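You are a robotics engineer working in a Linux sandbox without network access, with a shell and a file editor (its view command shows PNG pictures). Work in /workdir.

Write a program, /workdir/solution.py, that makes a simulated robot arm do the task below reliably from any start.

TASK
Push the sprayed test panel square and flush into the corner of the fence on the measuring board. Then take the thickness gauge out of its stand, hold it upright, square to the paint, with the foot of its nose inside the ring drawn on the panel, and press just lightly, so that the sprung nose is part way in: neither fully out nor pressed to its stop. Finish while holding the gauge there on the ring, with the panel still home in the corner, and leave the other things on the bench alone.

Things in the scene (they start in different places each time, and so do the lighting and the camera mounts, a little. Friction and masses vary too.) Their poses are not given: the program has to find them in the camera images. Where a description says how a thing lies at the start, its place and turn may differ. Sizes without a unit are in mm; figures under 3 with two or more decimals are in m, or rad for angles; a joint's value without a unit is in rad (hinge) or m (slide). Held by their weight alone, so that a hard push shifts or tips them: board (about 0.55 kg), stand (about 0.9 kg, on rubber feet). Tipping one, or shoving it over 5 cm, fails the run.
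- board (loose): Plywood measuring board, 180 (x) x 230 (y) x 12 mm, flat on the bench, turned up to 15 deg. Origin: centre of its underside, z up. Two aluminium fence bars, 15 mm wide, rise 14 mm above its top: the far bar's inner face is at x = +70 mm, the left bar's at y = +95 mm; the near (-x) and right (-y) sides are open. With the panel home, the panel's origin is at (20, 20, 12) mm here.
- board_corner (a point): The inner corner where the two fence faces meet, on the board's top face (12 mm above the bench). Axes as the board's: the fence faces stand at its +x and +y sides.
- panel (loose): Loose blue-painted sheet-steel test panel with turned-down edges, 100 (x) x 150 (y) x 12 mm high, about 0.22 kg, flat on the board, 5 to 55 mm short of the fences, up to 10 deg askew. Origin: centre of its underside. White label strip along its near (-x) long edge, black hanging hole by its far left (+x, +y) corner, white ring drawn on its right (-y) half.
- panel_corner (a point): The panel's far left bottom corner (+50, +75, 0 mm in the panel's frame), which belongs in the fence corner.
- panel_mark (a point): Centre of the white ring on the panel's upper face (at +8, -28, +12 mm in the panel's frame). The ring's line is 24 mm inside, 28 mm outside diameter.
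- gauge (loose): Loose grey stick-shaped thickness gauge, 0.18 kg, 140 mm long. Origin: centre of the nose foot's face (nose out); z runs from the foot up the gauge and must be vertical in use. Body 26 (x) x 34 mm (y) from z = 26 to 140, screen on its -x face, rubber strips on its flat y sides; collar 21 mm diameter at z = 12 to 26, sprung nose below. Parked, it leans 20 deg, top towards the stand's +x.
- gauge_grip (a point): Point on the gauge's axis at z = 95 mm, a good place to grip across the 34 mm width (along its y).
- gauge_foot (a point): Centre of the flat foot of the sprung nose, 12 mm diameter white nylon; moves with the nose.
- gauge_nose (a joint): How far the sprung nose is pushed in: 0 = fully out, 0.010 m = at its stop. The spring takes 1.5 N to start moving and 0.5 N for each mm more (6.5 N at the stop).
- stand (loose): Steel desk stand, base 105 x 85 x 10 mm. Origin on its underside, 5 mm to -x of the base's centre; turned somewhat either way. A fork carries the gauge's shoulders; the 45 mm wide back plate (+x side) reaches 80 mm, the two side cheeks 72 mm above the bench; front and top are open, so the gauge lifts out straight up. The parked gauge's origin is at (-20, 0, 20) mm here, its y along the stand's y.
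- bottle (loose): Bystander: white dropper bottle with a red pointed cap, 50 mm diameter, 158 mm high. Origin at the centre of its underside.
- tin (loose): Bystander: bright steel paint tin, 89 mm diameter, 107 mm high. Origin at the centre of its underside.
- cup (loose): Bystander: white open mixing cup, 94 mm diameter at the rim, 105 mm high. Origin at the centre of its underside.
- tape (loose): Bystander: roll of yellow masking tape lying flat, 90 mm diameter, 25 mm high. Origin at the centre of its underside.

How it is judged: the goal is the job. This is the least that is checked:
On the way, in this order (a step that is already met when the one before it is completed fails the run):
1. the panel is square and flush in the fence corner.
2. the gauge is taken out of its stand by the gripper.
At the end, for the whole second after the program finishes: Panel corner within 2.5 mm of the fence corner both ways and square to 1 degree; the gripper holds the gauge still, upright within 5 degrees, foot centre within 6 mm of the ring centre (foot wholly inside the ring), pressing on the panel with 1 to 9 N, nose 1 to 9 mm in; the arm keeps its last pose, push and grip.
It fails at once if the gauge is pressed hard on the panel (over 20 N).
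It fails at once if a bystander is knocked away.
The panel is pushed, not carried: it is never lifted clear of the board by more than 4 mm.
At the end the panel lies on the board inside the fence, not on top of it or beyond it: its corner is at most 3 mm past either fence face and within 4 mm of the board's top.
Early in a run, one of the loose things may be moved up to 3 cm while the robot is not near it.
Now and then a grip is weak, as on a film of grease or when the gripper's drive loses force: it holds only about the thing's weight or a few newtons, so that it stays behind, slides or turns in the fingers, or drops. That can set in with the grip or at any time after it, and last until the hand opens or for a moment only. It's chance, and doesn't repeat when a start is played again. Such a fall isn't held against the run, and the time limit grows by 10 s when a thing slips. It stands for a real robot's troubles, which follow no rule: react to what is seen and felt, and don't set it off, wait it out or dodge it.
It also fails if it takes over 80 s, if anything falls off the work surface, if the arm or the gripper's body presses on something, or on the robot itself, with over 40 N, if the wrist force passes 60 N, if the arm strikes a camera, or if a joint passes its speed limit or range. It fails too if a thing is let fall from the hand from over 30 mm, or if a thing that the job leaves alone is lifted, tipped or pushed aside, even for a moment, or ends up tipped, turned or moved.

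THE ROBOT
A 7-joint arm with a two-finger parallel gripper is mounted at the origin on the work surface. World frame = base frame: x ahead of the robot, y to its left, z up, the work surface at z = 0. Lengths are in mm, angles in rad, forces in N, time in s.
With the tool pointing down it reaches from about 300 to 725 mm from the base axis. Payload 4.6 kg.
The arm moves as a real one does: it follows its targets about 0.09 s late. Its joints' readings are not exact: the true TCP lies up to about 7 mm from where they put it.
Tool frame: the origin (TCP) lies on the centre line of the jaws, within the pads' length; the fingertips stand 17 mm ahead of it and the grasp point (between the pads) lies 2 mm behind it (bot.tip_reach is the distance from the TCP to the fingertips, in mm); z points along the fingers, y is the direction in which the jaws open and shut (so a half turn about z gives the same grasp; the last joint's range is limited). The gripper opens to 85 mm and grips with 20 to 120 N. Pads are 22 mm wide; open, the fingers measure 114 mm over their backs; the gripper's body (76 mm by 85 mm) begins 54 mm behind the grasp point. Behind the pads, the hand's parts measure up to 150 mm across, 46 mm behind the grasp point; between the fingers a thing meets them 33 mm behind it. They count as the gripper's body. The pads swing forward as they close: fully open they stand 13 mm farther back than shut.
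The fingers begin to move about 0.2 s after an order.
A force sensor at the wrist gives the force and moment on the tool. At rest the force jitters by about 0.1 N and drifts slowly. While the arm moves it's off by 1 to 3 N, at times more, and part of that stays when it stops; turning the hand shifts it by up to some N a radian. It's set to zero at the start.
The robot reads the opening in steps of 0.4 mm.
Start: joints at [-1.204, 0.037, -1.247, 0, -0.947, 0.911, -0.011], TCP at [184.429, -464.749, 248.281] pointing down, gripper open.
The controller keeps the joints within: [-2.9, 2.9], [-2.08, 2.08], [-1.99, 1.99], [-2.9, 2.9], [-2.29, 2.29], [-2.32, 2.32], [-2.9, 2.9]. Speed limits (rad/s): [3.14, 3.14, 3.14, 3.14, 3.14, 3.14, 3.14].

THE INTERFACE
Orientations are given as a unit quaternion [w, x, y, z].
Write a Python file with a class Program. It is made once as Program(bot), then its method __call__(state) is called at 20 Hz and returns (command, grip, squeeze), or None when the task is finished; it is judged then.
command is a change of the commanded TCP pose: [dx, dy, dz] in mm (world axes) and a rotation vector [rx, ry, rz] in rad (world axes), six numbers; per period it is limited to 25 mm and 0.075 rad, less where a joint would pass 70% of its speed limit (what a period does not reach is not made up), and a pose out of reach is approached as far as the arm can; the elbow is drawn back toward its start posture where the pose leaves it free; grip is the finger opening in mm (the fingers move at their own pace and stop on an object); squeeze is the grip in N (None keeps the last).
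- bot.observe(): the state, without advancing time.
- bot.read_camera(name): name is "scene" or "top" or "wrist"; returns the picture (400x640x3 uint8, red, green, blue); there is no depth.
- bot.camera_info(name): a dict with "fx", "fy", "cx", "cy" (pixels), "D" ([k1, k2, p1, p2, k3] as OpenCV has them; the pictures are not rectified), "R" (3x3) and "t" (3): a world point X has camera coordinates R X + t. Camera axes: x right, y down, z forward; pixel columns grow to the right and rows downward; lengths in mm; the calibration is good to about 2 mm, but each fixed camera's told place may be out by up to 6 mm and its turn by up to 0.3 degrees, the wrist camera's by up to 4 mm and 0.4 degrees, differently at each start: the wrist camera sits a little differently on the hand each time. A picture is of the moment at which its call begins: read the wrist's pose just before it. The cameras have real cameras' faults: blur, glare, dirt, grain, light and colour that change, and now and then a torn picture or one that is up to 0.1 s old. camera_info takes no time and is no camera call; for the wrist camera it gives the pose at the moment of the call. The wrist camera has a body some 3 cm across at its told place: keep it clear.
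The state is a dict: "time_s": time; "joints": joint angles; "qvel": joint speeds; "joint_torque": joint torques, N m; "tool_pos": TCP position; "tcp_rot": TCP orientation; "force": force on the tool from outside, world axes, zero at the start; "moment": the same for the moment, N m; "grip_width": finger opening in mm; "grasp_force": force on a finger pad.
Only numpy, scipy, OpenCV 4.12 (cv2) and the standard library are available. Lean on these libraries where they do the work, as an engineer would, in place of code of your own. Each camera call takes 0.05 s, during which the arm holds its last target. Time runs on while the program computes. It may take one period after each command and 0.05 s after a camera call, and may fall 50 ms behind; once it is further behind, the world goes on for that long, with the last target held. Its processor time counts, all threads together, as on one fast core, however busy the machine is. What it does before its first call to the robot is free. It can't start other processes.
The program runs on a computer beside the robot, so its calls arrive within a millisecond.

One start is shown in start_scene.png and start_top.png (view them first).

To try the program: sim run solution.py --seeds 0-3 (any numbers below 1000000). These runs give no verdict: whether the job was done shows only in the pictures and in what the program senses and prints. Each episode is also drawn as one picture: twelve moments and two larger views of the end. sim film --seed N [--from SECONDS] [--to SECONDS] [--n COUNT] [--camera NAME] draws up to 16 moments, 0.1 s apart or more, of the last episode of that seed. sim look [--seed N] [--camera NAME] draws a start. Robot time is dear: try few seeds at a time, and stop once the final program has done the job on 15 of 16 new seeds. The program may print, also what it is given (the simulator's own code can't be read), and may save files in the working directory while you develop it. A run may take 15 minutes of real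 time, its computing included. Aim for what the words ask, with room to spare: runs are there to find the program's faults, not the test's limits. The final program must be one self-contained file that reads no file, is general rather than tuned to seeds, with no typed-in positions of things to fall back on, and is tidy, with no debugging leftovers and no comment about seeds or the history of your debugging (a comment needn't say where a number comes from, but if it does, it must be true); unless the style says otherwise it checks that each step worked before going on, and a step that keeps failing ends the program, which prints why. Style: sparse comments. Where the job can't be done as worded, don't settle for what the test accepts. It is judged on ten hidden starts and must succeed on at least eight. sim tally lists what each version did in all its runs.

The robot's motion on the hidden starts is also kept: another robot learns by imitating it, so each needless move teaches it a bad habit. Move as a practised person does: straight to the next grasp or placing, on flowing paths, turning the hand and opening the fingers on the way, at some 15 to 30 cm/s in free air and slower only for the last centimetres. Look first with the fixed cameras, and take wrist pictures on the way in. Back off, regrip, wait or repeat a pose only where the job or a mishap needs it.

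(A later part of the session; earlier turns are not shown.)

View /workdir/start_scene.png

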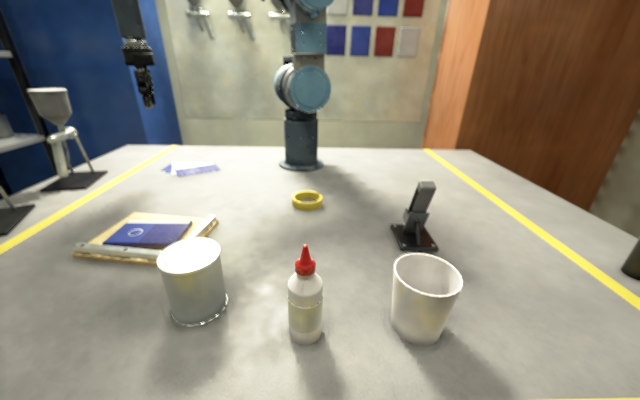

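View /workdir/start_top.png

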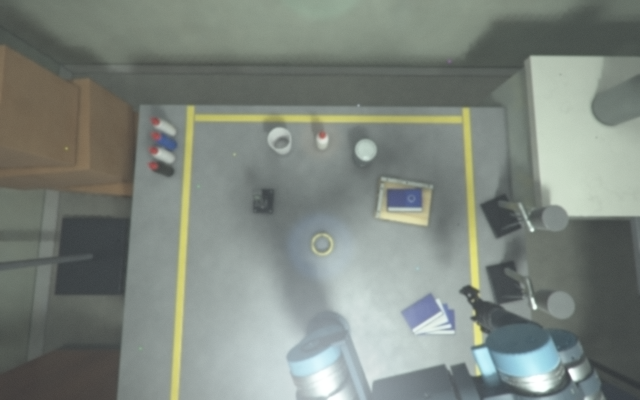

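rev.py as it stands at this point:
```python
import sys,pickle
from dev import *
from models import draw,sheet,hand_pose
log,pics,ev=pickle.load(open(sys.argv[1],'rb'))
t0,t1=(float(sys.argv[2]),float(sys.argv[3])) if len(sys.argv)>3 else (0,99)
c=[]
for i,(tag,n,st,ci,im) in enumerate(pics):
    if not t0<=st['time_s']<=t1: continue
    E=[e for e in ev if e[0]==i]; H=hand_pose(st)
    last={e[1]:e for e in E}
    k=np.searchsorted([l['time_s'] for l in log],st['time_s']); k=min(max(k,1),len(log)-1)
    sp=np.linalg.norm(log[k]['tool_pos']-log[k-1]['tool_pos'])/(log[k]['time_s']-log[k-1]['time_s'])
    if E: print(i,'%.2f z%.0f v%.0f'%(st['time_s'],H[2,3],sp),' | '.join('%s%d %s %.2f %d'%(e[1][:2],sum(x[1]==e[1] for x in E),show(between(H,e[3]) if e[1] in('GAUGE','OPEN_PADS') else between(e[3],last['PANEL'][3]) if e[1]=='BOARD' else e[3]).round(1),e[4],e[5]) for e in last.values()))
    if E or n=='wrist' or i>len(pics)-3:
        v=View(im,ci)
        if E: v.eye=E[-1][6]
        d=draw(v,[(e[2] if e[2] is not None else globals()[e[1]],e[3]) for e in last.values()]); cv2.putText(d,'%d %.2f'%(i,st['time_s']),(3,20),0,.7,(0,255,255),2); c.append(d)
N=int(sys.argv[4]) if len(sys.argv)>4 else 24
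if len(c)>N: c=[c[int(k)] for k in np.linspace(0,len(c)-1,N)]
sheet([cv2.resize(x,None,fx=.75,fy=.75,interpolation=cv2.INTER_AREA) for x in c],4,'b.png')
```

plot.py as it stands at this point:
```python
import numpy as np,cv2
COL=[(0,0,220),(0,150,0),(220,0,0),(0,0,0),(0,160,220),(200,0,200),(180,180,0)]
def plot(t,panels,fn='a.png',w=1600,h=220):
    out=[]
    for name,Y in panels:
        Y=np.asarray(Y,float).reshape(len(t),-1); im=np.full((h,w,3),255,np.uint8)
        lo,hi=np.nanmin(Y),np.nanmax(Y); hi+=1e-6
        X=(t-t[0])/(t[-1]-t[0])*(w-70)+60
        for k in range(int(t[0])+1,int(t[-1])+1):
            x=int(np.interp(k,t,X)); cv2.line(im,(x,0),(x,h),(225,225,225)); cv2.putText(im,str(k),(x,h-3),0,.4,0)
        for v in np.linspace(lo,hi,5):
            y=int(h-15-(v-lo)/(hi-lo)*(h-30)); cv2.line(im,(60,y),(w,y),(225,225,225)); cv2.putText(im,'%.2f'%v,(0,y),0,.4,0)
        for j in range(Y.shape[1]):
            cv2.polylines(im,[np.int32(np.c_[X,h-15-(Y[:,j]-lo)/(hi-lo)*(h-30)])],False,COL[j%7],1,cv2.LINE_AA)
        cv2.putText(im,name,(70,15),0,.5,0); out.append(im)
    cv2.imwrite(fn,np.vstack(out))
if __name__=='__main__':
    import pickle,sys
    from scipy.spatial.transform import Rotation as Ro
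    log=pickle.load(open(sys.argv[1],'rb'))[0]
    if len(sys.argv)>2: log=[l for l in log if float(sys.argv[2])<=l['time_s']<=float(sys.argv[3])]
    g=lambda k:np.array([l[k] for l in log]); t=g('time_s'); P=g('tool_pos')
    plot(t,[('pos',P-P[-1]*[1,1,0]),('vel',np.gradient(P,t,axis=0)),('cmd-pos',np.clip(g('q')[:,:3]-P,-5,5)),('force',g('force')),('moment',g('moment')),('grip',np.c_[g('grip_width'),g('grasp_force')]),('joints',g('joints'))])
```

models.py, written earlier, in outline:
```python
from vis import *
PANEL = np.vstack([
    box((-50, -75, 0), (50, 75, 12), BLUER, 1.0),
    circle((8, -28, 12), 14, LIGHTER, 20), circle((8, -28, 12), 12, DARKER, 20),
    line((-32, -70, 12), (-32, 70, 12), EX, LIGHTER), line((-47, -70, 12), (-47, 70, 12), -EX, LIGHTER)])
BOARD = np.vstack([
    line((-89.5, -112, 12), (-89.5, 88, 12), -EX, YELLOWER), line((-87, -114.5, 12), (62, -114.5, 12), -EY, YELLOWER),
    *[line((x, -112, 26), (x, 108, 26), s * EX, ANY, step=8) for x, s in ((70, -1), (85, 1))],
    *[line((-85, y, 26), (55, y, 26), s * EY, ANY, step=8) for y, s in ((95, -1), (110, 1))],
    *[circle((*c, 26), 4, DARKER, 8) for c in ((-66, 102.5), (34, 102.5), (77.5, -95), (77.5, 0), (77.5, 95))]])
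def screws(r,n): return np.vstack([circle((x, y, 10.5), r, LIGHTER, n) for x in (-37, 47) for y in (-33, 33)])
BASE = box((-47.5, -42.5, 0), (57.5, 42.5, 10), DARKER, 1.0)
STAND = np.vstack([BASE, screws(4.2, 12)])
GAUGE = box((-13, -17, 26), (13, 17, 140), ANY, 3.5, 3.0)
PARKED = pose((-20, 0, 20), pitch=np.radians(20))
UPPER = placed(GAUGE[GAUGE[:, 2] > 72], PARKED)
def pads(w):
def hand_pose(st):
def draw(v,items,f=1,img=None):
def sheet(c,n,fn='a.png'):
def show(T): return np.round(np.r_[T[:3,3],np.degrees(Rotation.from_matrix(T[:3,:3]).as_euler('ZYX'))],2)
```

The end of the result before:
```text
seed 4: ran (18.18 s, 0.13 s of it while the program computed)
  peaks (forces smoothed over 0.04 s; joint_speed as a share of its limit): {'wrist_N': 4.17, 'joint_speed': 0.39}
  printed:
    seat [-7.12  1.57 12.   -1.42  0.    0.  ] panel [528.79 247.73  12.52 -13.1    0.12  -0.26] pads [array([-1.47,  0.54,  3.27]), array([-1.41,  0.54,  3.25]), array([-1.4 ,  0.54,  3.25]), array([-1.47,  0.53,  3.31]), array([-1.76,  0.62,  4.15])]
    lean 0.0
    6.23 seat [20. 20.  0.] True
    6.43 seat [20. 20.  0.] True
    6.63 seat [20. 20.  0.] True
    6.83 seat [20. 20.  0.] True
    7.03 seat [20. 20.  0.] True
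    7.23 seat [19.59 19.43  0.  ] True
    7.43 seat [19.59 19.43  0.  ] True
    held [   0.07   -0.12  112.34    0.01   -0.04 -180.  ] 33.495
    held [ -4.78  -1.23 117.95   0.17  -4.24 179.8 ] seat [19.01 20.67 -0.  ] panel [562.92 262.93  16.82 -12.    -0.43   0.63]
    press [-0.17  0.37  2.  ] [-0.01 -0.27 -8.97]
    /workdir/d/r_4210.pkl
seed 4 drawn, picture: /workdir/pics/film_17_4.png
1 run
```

```bash
cd /workdir; python3 rev.py d/r_4210.pkl; python3 plot.py d/r_4210.pkl
```

View /workdir/b.png

View /workdir/a.png

View /workdir/pics/film_17_4.png

```text
1 0.05 z248 v0 PA1 [527.3 239.6  12.  -14.6   0.   -0. ] 0.96 48
2 0.23 z248 v0 OP1 [-1.5  0.5  3.3 -0.  -0.   0. ] 0.78 31
3 0.28 z248 v0 OP1 [-1.5  0.5  3.3 -0.  -0.   0. ] 0.78 31
4 0.33 z248 v0 OP1 [-1.5  0.5  3.3 -0.  -0.   0. ] 0.78 31
5 0.48 z248 v8 OP1 [-1.5  0.5  3.3 -0.  -0.   0. ] 0.78 31
6 0.68 z248 v126 OP1 [-1.8  0.6  4.2 -0.  -0.   0. ] 0.85 34
21 3.68 z203 v254 PA1 [530.  249.7   9.2 -12.9   0.   -0. ] 0.88 82 | BO1 [-6.8  2.5 12.  -1.3 -0.   0. ] 0.93 63
22 3.88 z166 v284 PA1 [530.2 249.1  12.7 -13.3  -0.   -0.1] 0.92 133 | BO1 [-7.2  1.6 12.  -2.  -0.   0. ] 0.69 59
23 4.08 z125 v198 PA1 [529.4 248.1  12.  -13.2   0.   -0.2] 0.99 149 | BO1 [-7.1  1.  12.  -1.4 -0.   0. ] 0.94 68
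24 4.28 z92 v175 PA1 [529.  247.9  12.2 -13.1   0.1  -0.3] 0.96 143
25 4.48 z64 v139 PA1 [528.8 247.7  12.5 -13.1   0.1  -0.3] 0.94 138
26 4.68 z42 v101 PA1 [528.6 247.6  12.8 -13.1   0.   -0.2] 0.85 116
27 4.88 z28 v68 PA2 [528.7 247.5  11.  -13.2   0.    0.2] 0.66 80
28 6.23 z22 v11 PA1 [562.2 262.7  13.1 -11.9  -0.2  -0.2] 0.75 83
29 6.43 z34 v83 PA2 [562.3 262.6  12.6 -11.7  -0.3   0.2] 0.71 92
30 6.63 z54 v125 PA1 [562.5 262.8  12.7 -11.8  -0.4   0.3] 0.74 106
31 6.83 z83 v189 PA1 [562.6 263.   12.2 -11.8  -0.6   0.3] 0.88 133
32 7.03 z125 v248 PA2 [562.5 262.   16.9 -12.9   0.1  -0.1] 0.61 93
33 7.23 z174 v263 PA1 [563.4 263.5  12.3 -11.9  -0.6   0.4] 0.90 138 | BO2 [19.6 19.4 10.5  0.2 -0.   0. ] 0.71 87
34 7.43 z211 v220 PA1 [563.7 263.2  11.4 -12.2  -0.6   0.4] 0.86 130 | BO2 [19.8 19.6 10.7  0.  -0.   0. ] 0.60 73
40 8.63 z249 v256 ot1 [ 521.9 -208.9    2.8  -27.4    0.     0. ] 0.66 31
41 8.83 z247 v246 ot1 [ 519.7 -211.4    0.4  -28.2   -0.4    0.1] 0.66 63
42 9.03 z243 v268 ot2 [ 523.  -210.6    6.1  -29.4   -0.3   -0. ] 0.58 70
43 9.23 z236 v227 ot1 [ 517.7 -212.5   -2.3  -28.9   -0.4   -0. ] 0.70 92
44 9.43 z220 v131 ot1 [ 517.6 -212.3   -2.   -28.4   -0.3   -0.2] 0.75 117
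45 9.63 z195 v167 ot1 [ 518.  -212.2   -1.2  -28.2   -0.3    0.1] 0.63 100
46 9.83 z171 v125 ot1 [ 517.9 -212.    -0.7  -28.4   -0.2    0. ] 0.76 119
47 10.03 z153 v92 ot2 [ 517.9 -212.    -0.6  -28.4   -0.2    0.1] 0.61 95
48 10.23 z138 v78 ot2 [ 518.3 -211.8    0.4  -28.6    0.     0.1] 0.55 79
49 10.43 z126 v53 ot1 [ 517.4 -212.    -1.3  -28.3    0.1   -0.1] 0.69 95
50 11.08 z125 v7 GA1 [   1.5    0.1  112.6   -0.     1.7 -180. ] 0.46 18
51 11.28 z141 v129 GA1 [  3.1  -0.7 107.8   0.1   1.6 179.9] 0.58 22
52 11.48 z160 v97 GA1 [  0.5  -0.9 106.6   0.1  -0.6 179.8] 0.68 25
53 11.68 z179 v133 GA1 [ -0.4  -1.1 110.2   0.1  -1.4 179.8] 0.90 36
54 11.88 z204 v135 GA1 [ -0.3  -1.1 110.    0.1  -1.4 179.8] 0.88 35
55 12.08 z220 v177 GA1 [ -0.4  -1.1 107.4   0.1  -1.5 179.8] 0.95 38
56 12.28 z229 v292 GA1 [ -0.2  -1.1 107.7   0.2  -1.5 179.8] 0.85 34
57 12.48 z231 v300 GA1 [ -0.   -1.2 107.5   0.2  -1.4 179.8] 0.88 35
58 12.68 z230 v303 GA1 [ -0.3  -1.2 107.8   0.1  -1.6 179.8] 0.85 34
59 12.88 z230 v304 GA1 [ -0.1  -1.2 108.    0.1  -1.3 179.8] 0.85 34 | PA1 [562.4 264.9   7.5 -11.8  -0.7   0.3] 0.85 62
60 13.08 z228 v302 GA1 [ -0.4  -1.2 107.9   0.1  -1.8 179.8] 0.90 36 | PA1 [563.2 264.5   9.  -12.1  -0.6   0.4] 0.71 84 | BO1 [18.3 20.2 12.   0.   0.  -0. ] 0.70 44
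61 13.28 z224 v301 GA1 [ -1.3  -1.1 110.4   0.1  -2.2 179.8] 0.88 36 | PA1 [563.1 264.6   8.6 -11.9  -0.5   0.4] 0.80 101 | BO1 [18.4 20.5 11.9  0.2  0.   0. ] 0.78 61
62 13.48 z217 v284 GA1 [ -0.1  -1.1 108.1   0.1  -1.2 179.8] 0.93 37 | PA1 [563.4 263.5  11.2 -12.1  -0.4   0.6] 0.70 76 | BO1 [18.8 20.6 12.  -0.   0.   0. ] 0.66 91
63 13.68 z204 v198 GA1 [  0.7  -1.1 106.7   0.1  -0.8 179.8] 0.79 31 | PA2 [564.4 268.7  12.5 -11.9   0.    0.1] 0.71 61 | BO1 [18.9 20.9 12.1  0.2  0.   0. ] 0.72 94
64 13.88 z184 v134 GA1 [  1.6  -1.2 104.4   0.2  -0.1 179.8] 0.84 32 | PA1 [563.2 262.9  16.2 -11.9  -0.4   0.6] 0.76 68 | BO1 [18.8 20.6 12.4  0.2 -0.  -0. ] 0.87 109
65 14.08 z158 v119 GA1 [ -5.1  -0.8 120.1   0.2  -3.5 180. ] 0.59 35 | PA1 [563.  262.8  16.6 -11.9  -0.4   0.6] 0.74 59 | BO1 [18.7 20.5 12.5  0.2 -0.  -0. ] 0.77 94
66 14.28 z145 v38 GA1 [ -4.4  -1.3 117.1   0.1  -3.8 179.8] 0.62 28 | PA1 [562.8 262.7  16.6 -12.   -0.4   0.6] 0.79 60 | BO1 [18.6 20.6 12.7  0.1 -0.  -0. ] 0.77 96
67 14.48 z145 v60 GA1 [ -4.9  -1.3 118.5   0.2  -4.2 179.8] 0.69 31 | PA1 [562.8 262.7  16.5 -12.   -0.4   0.6] 0.85 60 | BO1 [18.6 20.8 12.5  0.  -0.  -0. ] 0.79 97
68 14.68 z152 v24 GA1 [ -4.8  -1.2 118.    0.2  -4.3 179.8] 0.67 30 | PA1 [562.9 262.9  16.8 -12.   -0.4   0.6] 0.91 59 | BO1 [18.9 20.6 12.4  0.1 -0.  -0. ] 0.77 95
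69 14.88 z153 v1 GA1 [ -4.8  -1.2 118.    0.2  -4.2 179.8] 0.67 30 | PA1 [563.  262.9  16.9 -12.   -0.4   0.6] 0.89 59 | BO1 [19.  20.6 12.5  0.1 -0.  -0. ] 0.77 96
70 15.08 z153 v1 GA1 [ -4.8  -1.3 117.8   0.2  -4.2 179.8] 0.67 30 | PA1 [563.  262.9  16.6 -12.1  -0.4   0.6] 0.91 60 | BO1 [19.  20.7 12.5 -0.  -0.  -0. ] 0.82 102
```

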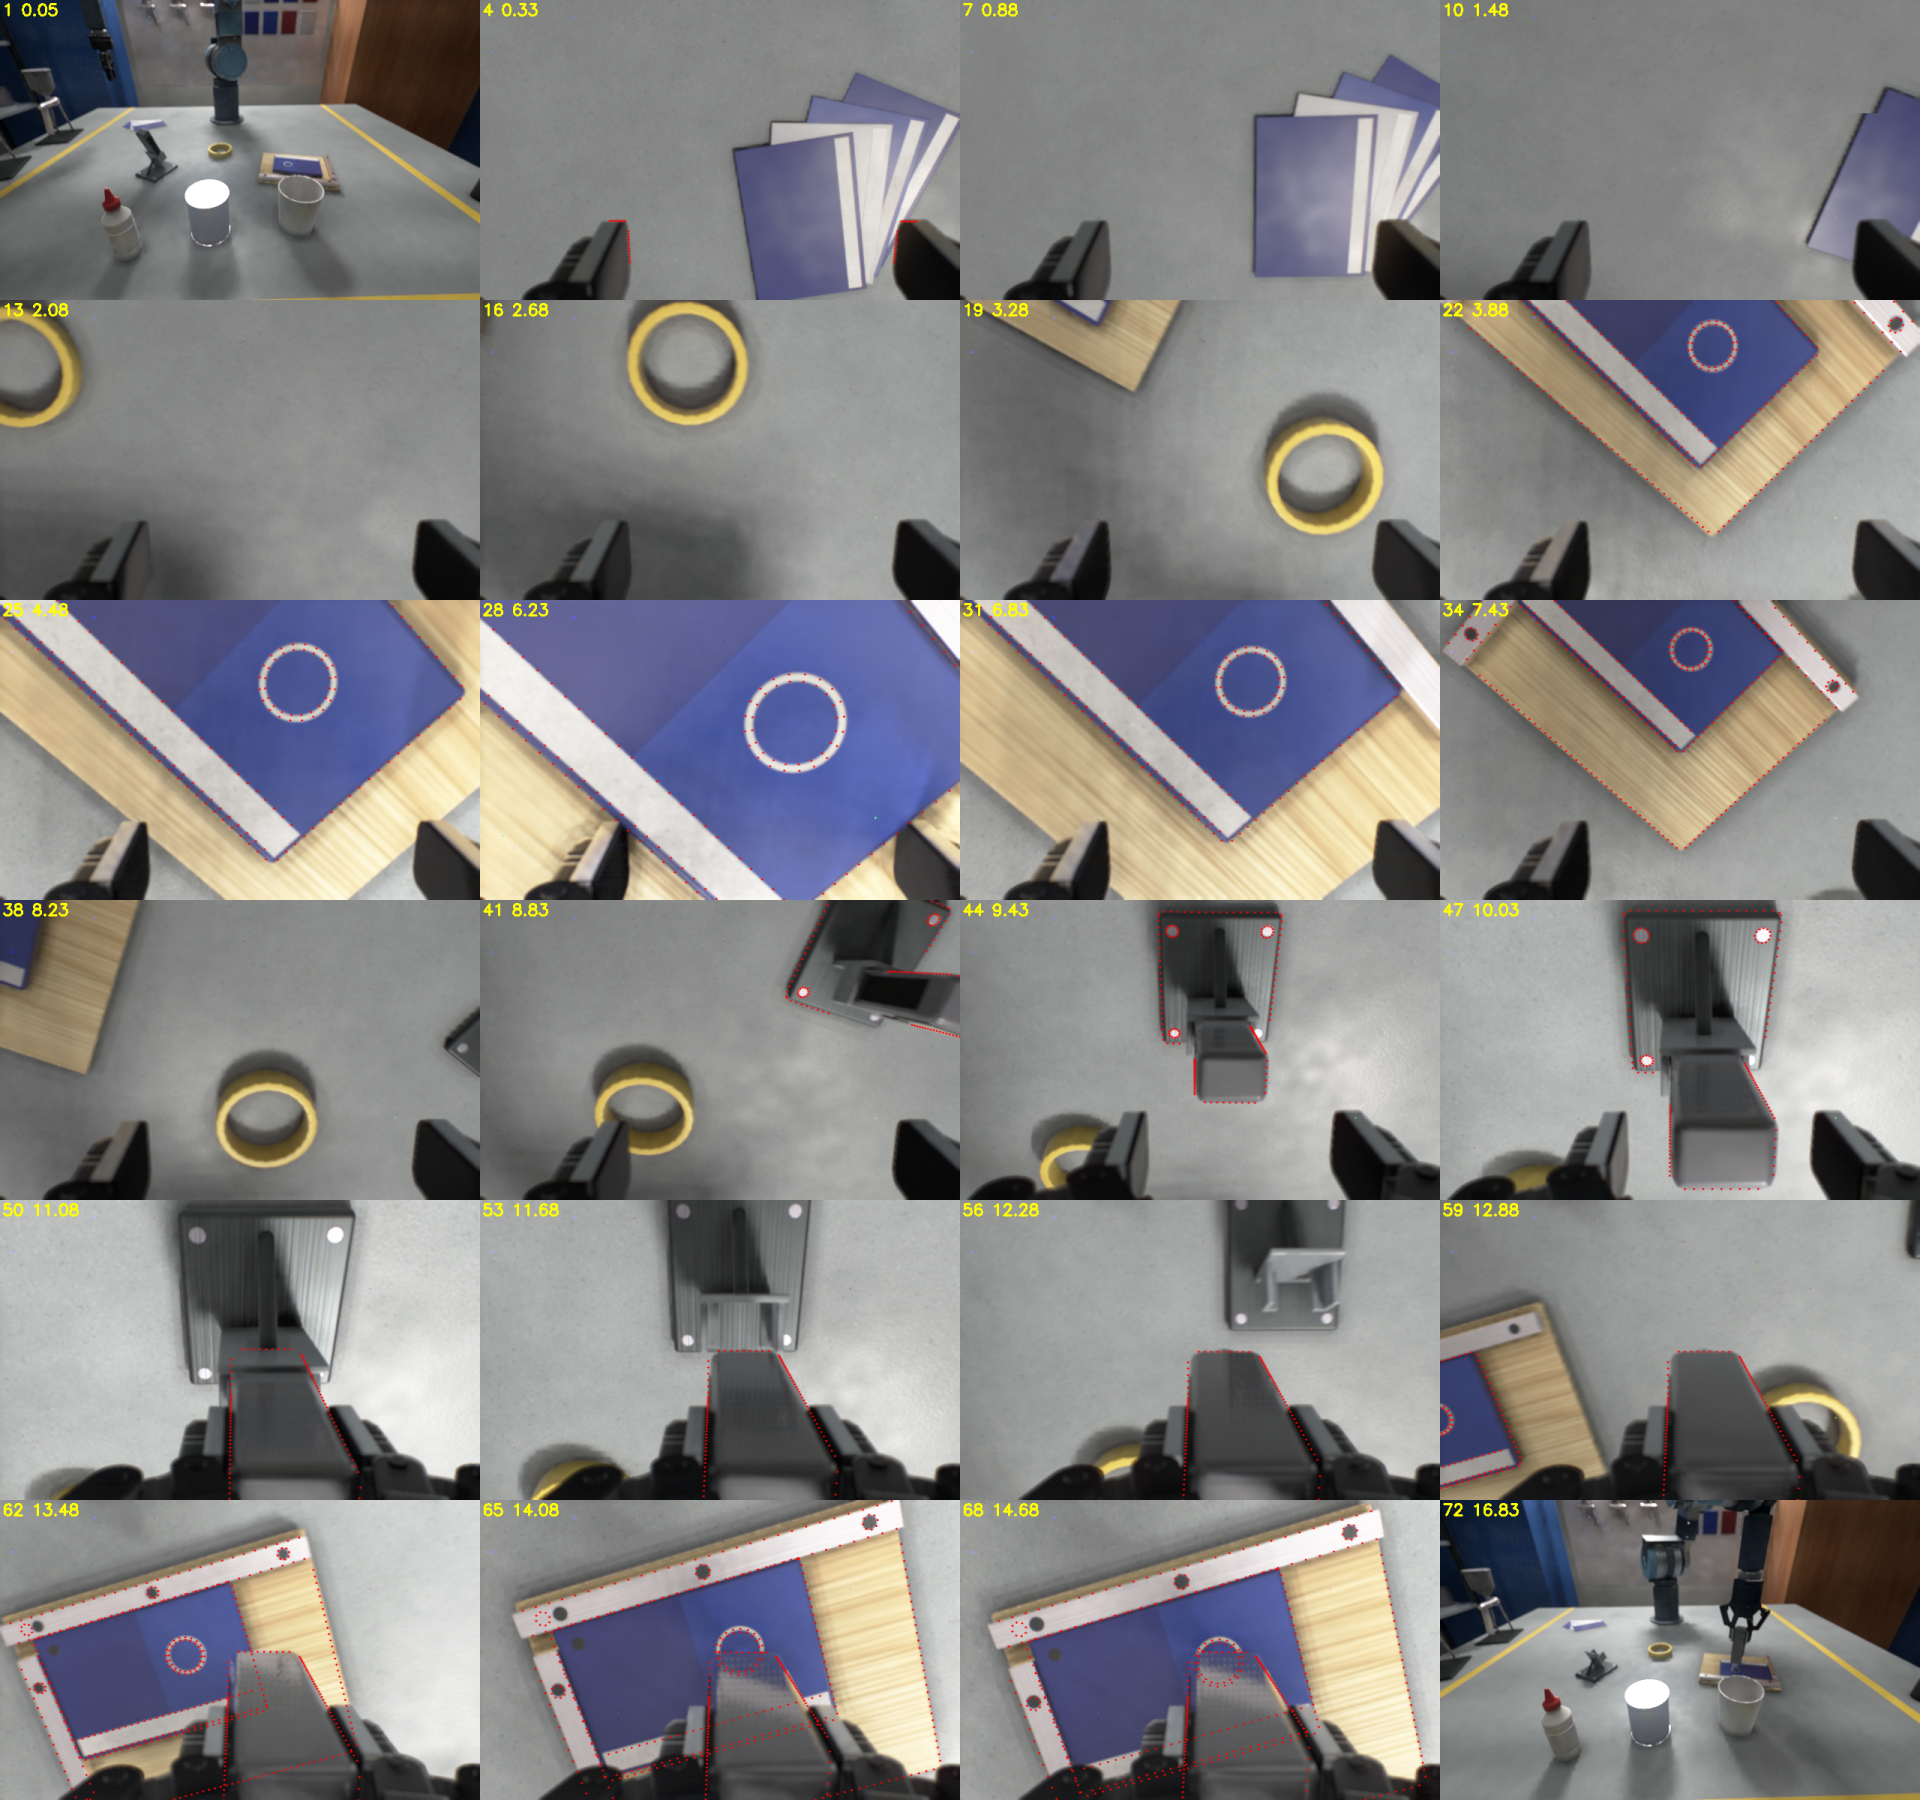

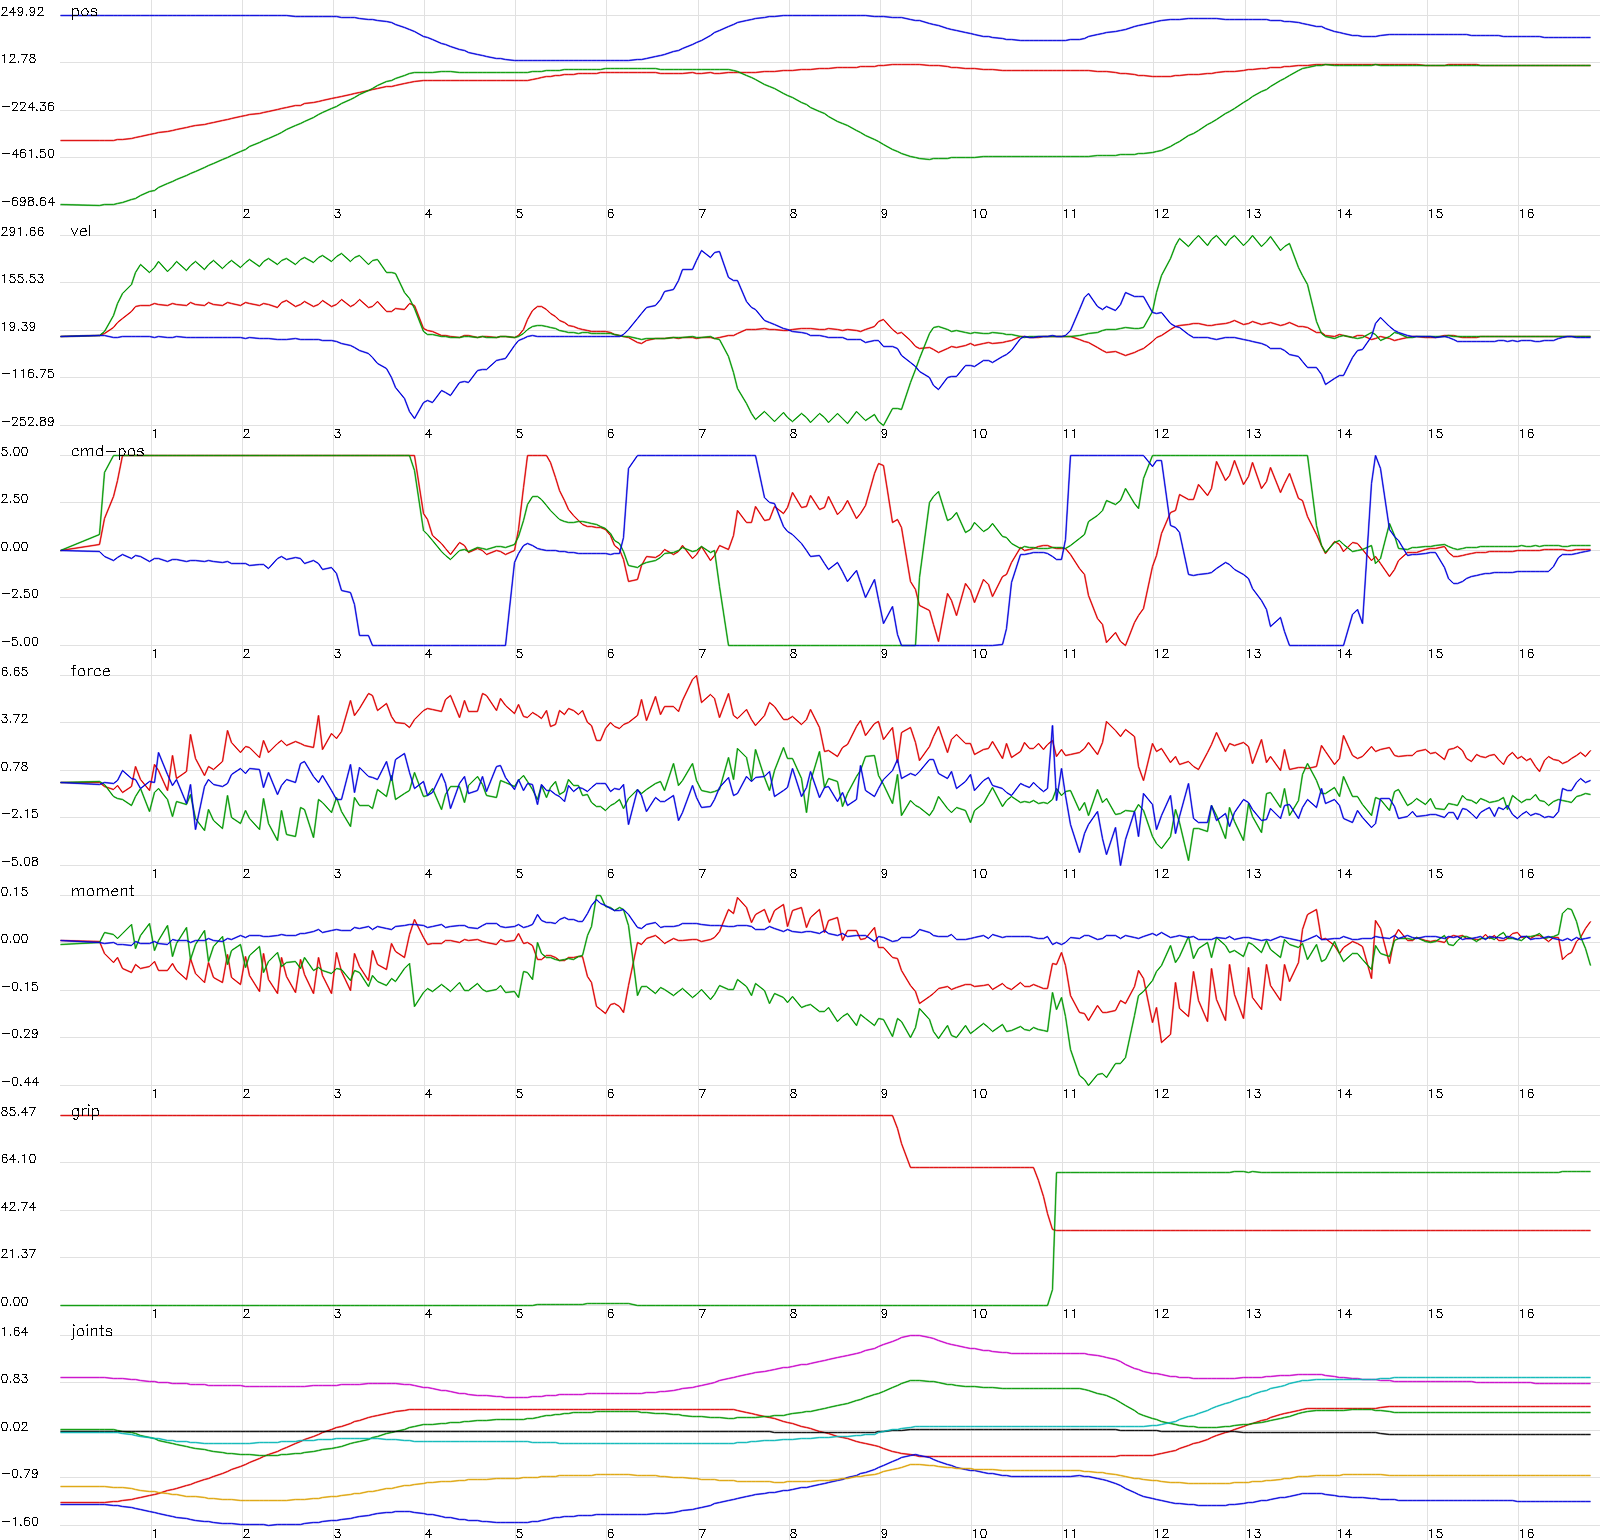

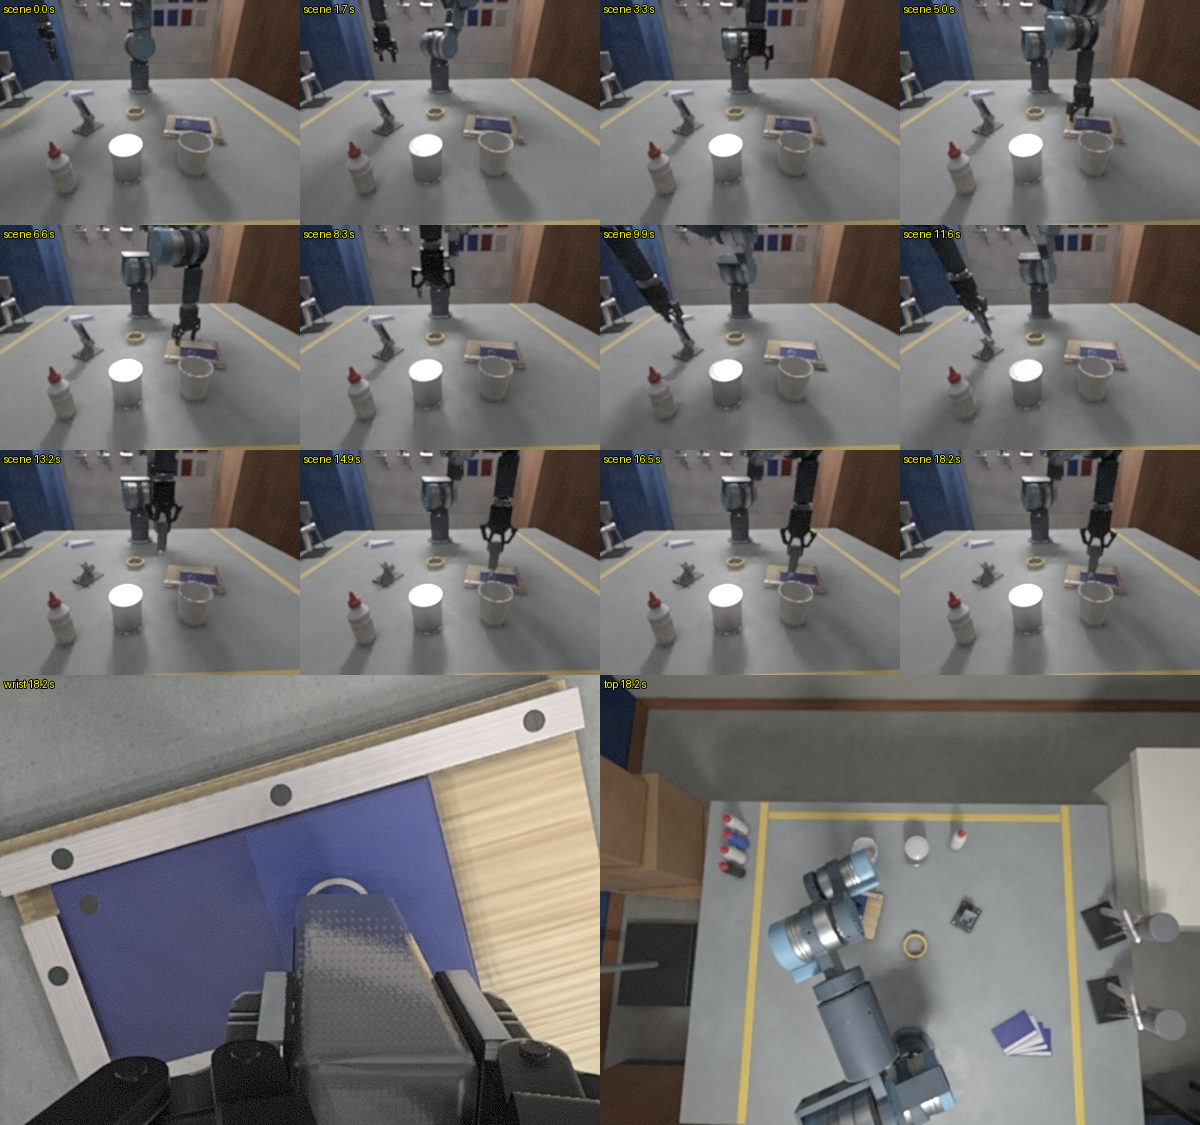

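```bash
cd /workdir; python3 plot.py d/r_4210.pkl 4.8 6.6; cp a.png c.png; cat > t5.py <<'E'
from dev import *
from models import draw,sheet,hand_pose,plan
log,pics,ev=pickle.load(open('d/r_4210.pkl','rb'))
def V(i):
    _,_,st,ci,im=pics[i]; H=hand_pose(st); return View(im,ci,-H[:3,:3]@[-1.47,.54,3.3]),H
held=pose((0.07,-.12,112.34))@DOWN
c=[]
for i in (55,61,63):
    v,H=V(i); G=H@held
    Z,Y=np.meshgrid(np.arange(10,150,.2),np.arange(28,-28,-.2),indexing='ij')
    uv=v.project(apply(G,np.dstack([Z*0+12,Y,Z]))).astype(np.float32)
    im=cv2.remap(v.image[...,::-1].copy(),uv,None,cv2.INTER_CUBIC); im=np.uint8(255*(im/255)**.7)
    for y in(-17,17): im[::6,int((28-y)*5)]=(0,0,255)
    for z in(26,140): im[int((z-10)*5),::6]=(0,0,255)
    c.append(im)
for i in (41,):
    v,H=V(i); G=pose((519.7,-211.4,.4),np.radians(-28.2))@PARKED
    Z,X=np.meshgrid(np.arange(10,150,.2),np.arange(28,-28,-.2),indexing='ij')
    uv=v.project(apply(G,np.dstack([X,X*0+17,Z]))).astype(np.float32)
    im=cv2.remap(v.image[...,::-1].copy(),uv,None,cv2.INTER_CUBIC); im=np.uint8(255*(im/255)**.7)
    c.append(im)
a=np.hstack(c)
v,H=V(55); b=draw(v,[(GAUGE,H@held)],3)[540:1200,750:1590]
v,H=V(47); e=[e for e in ev if e[0]==47][-1]; b2=draw(v,[(e[2],e[3])],3)[540:1200,750:1590]
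A=np.zeros((1360,1680,3),np.uint8);A[:700,:a.shape[1]]=a;A[700:]=np.hstack([b,b2]);cv2.imwrite('a.png',A)
E
python3 t5.py
```

View /workdir/a.png

View /workdir/c.png

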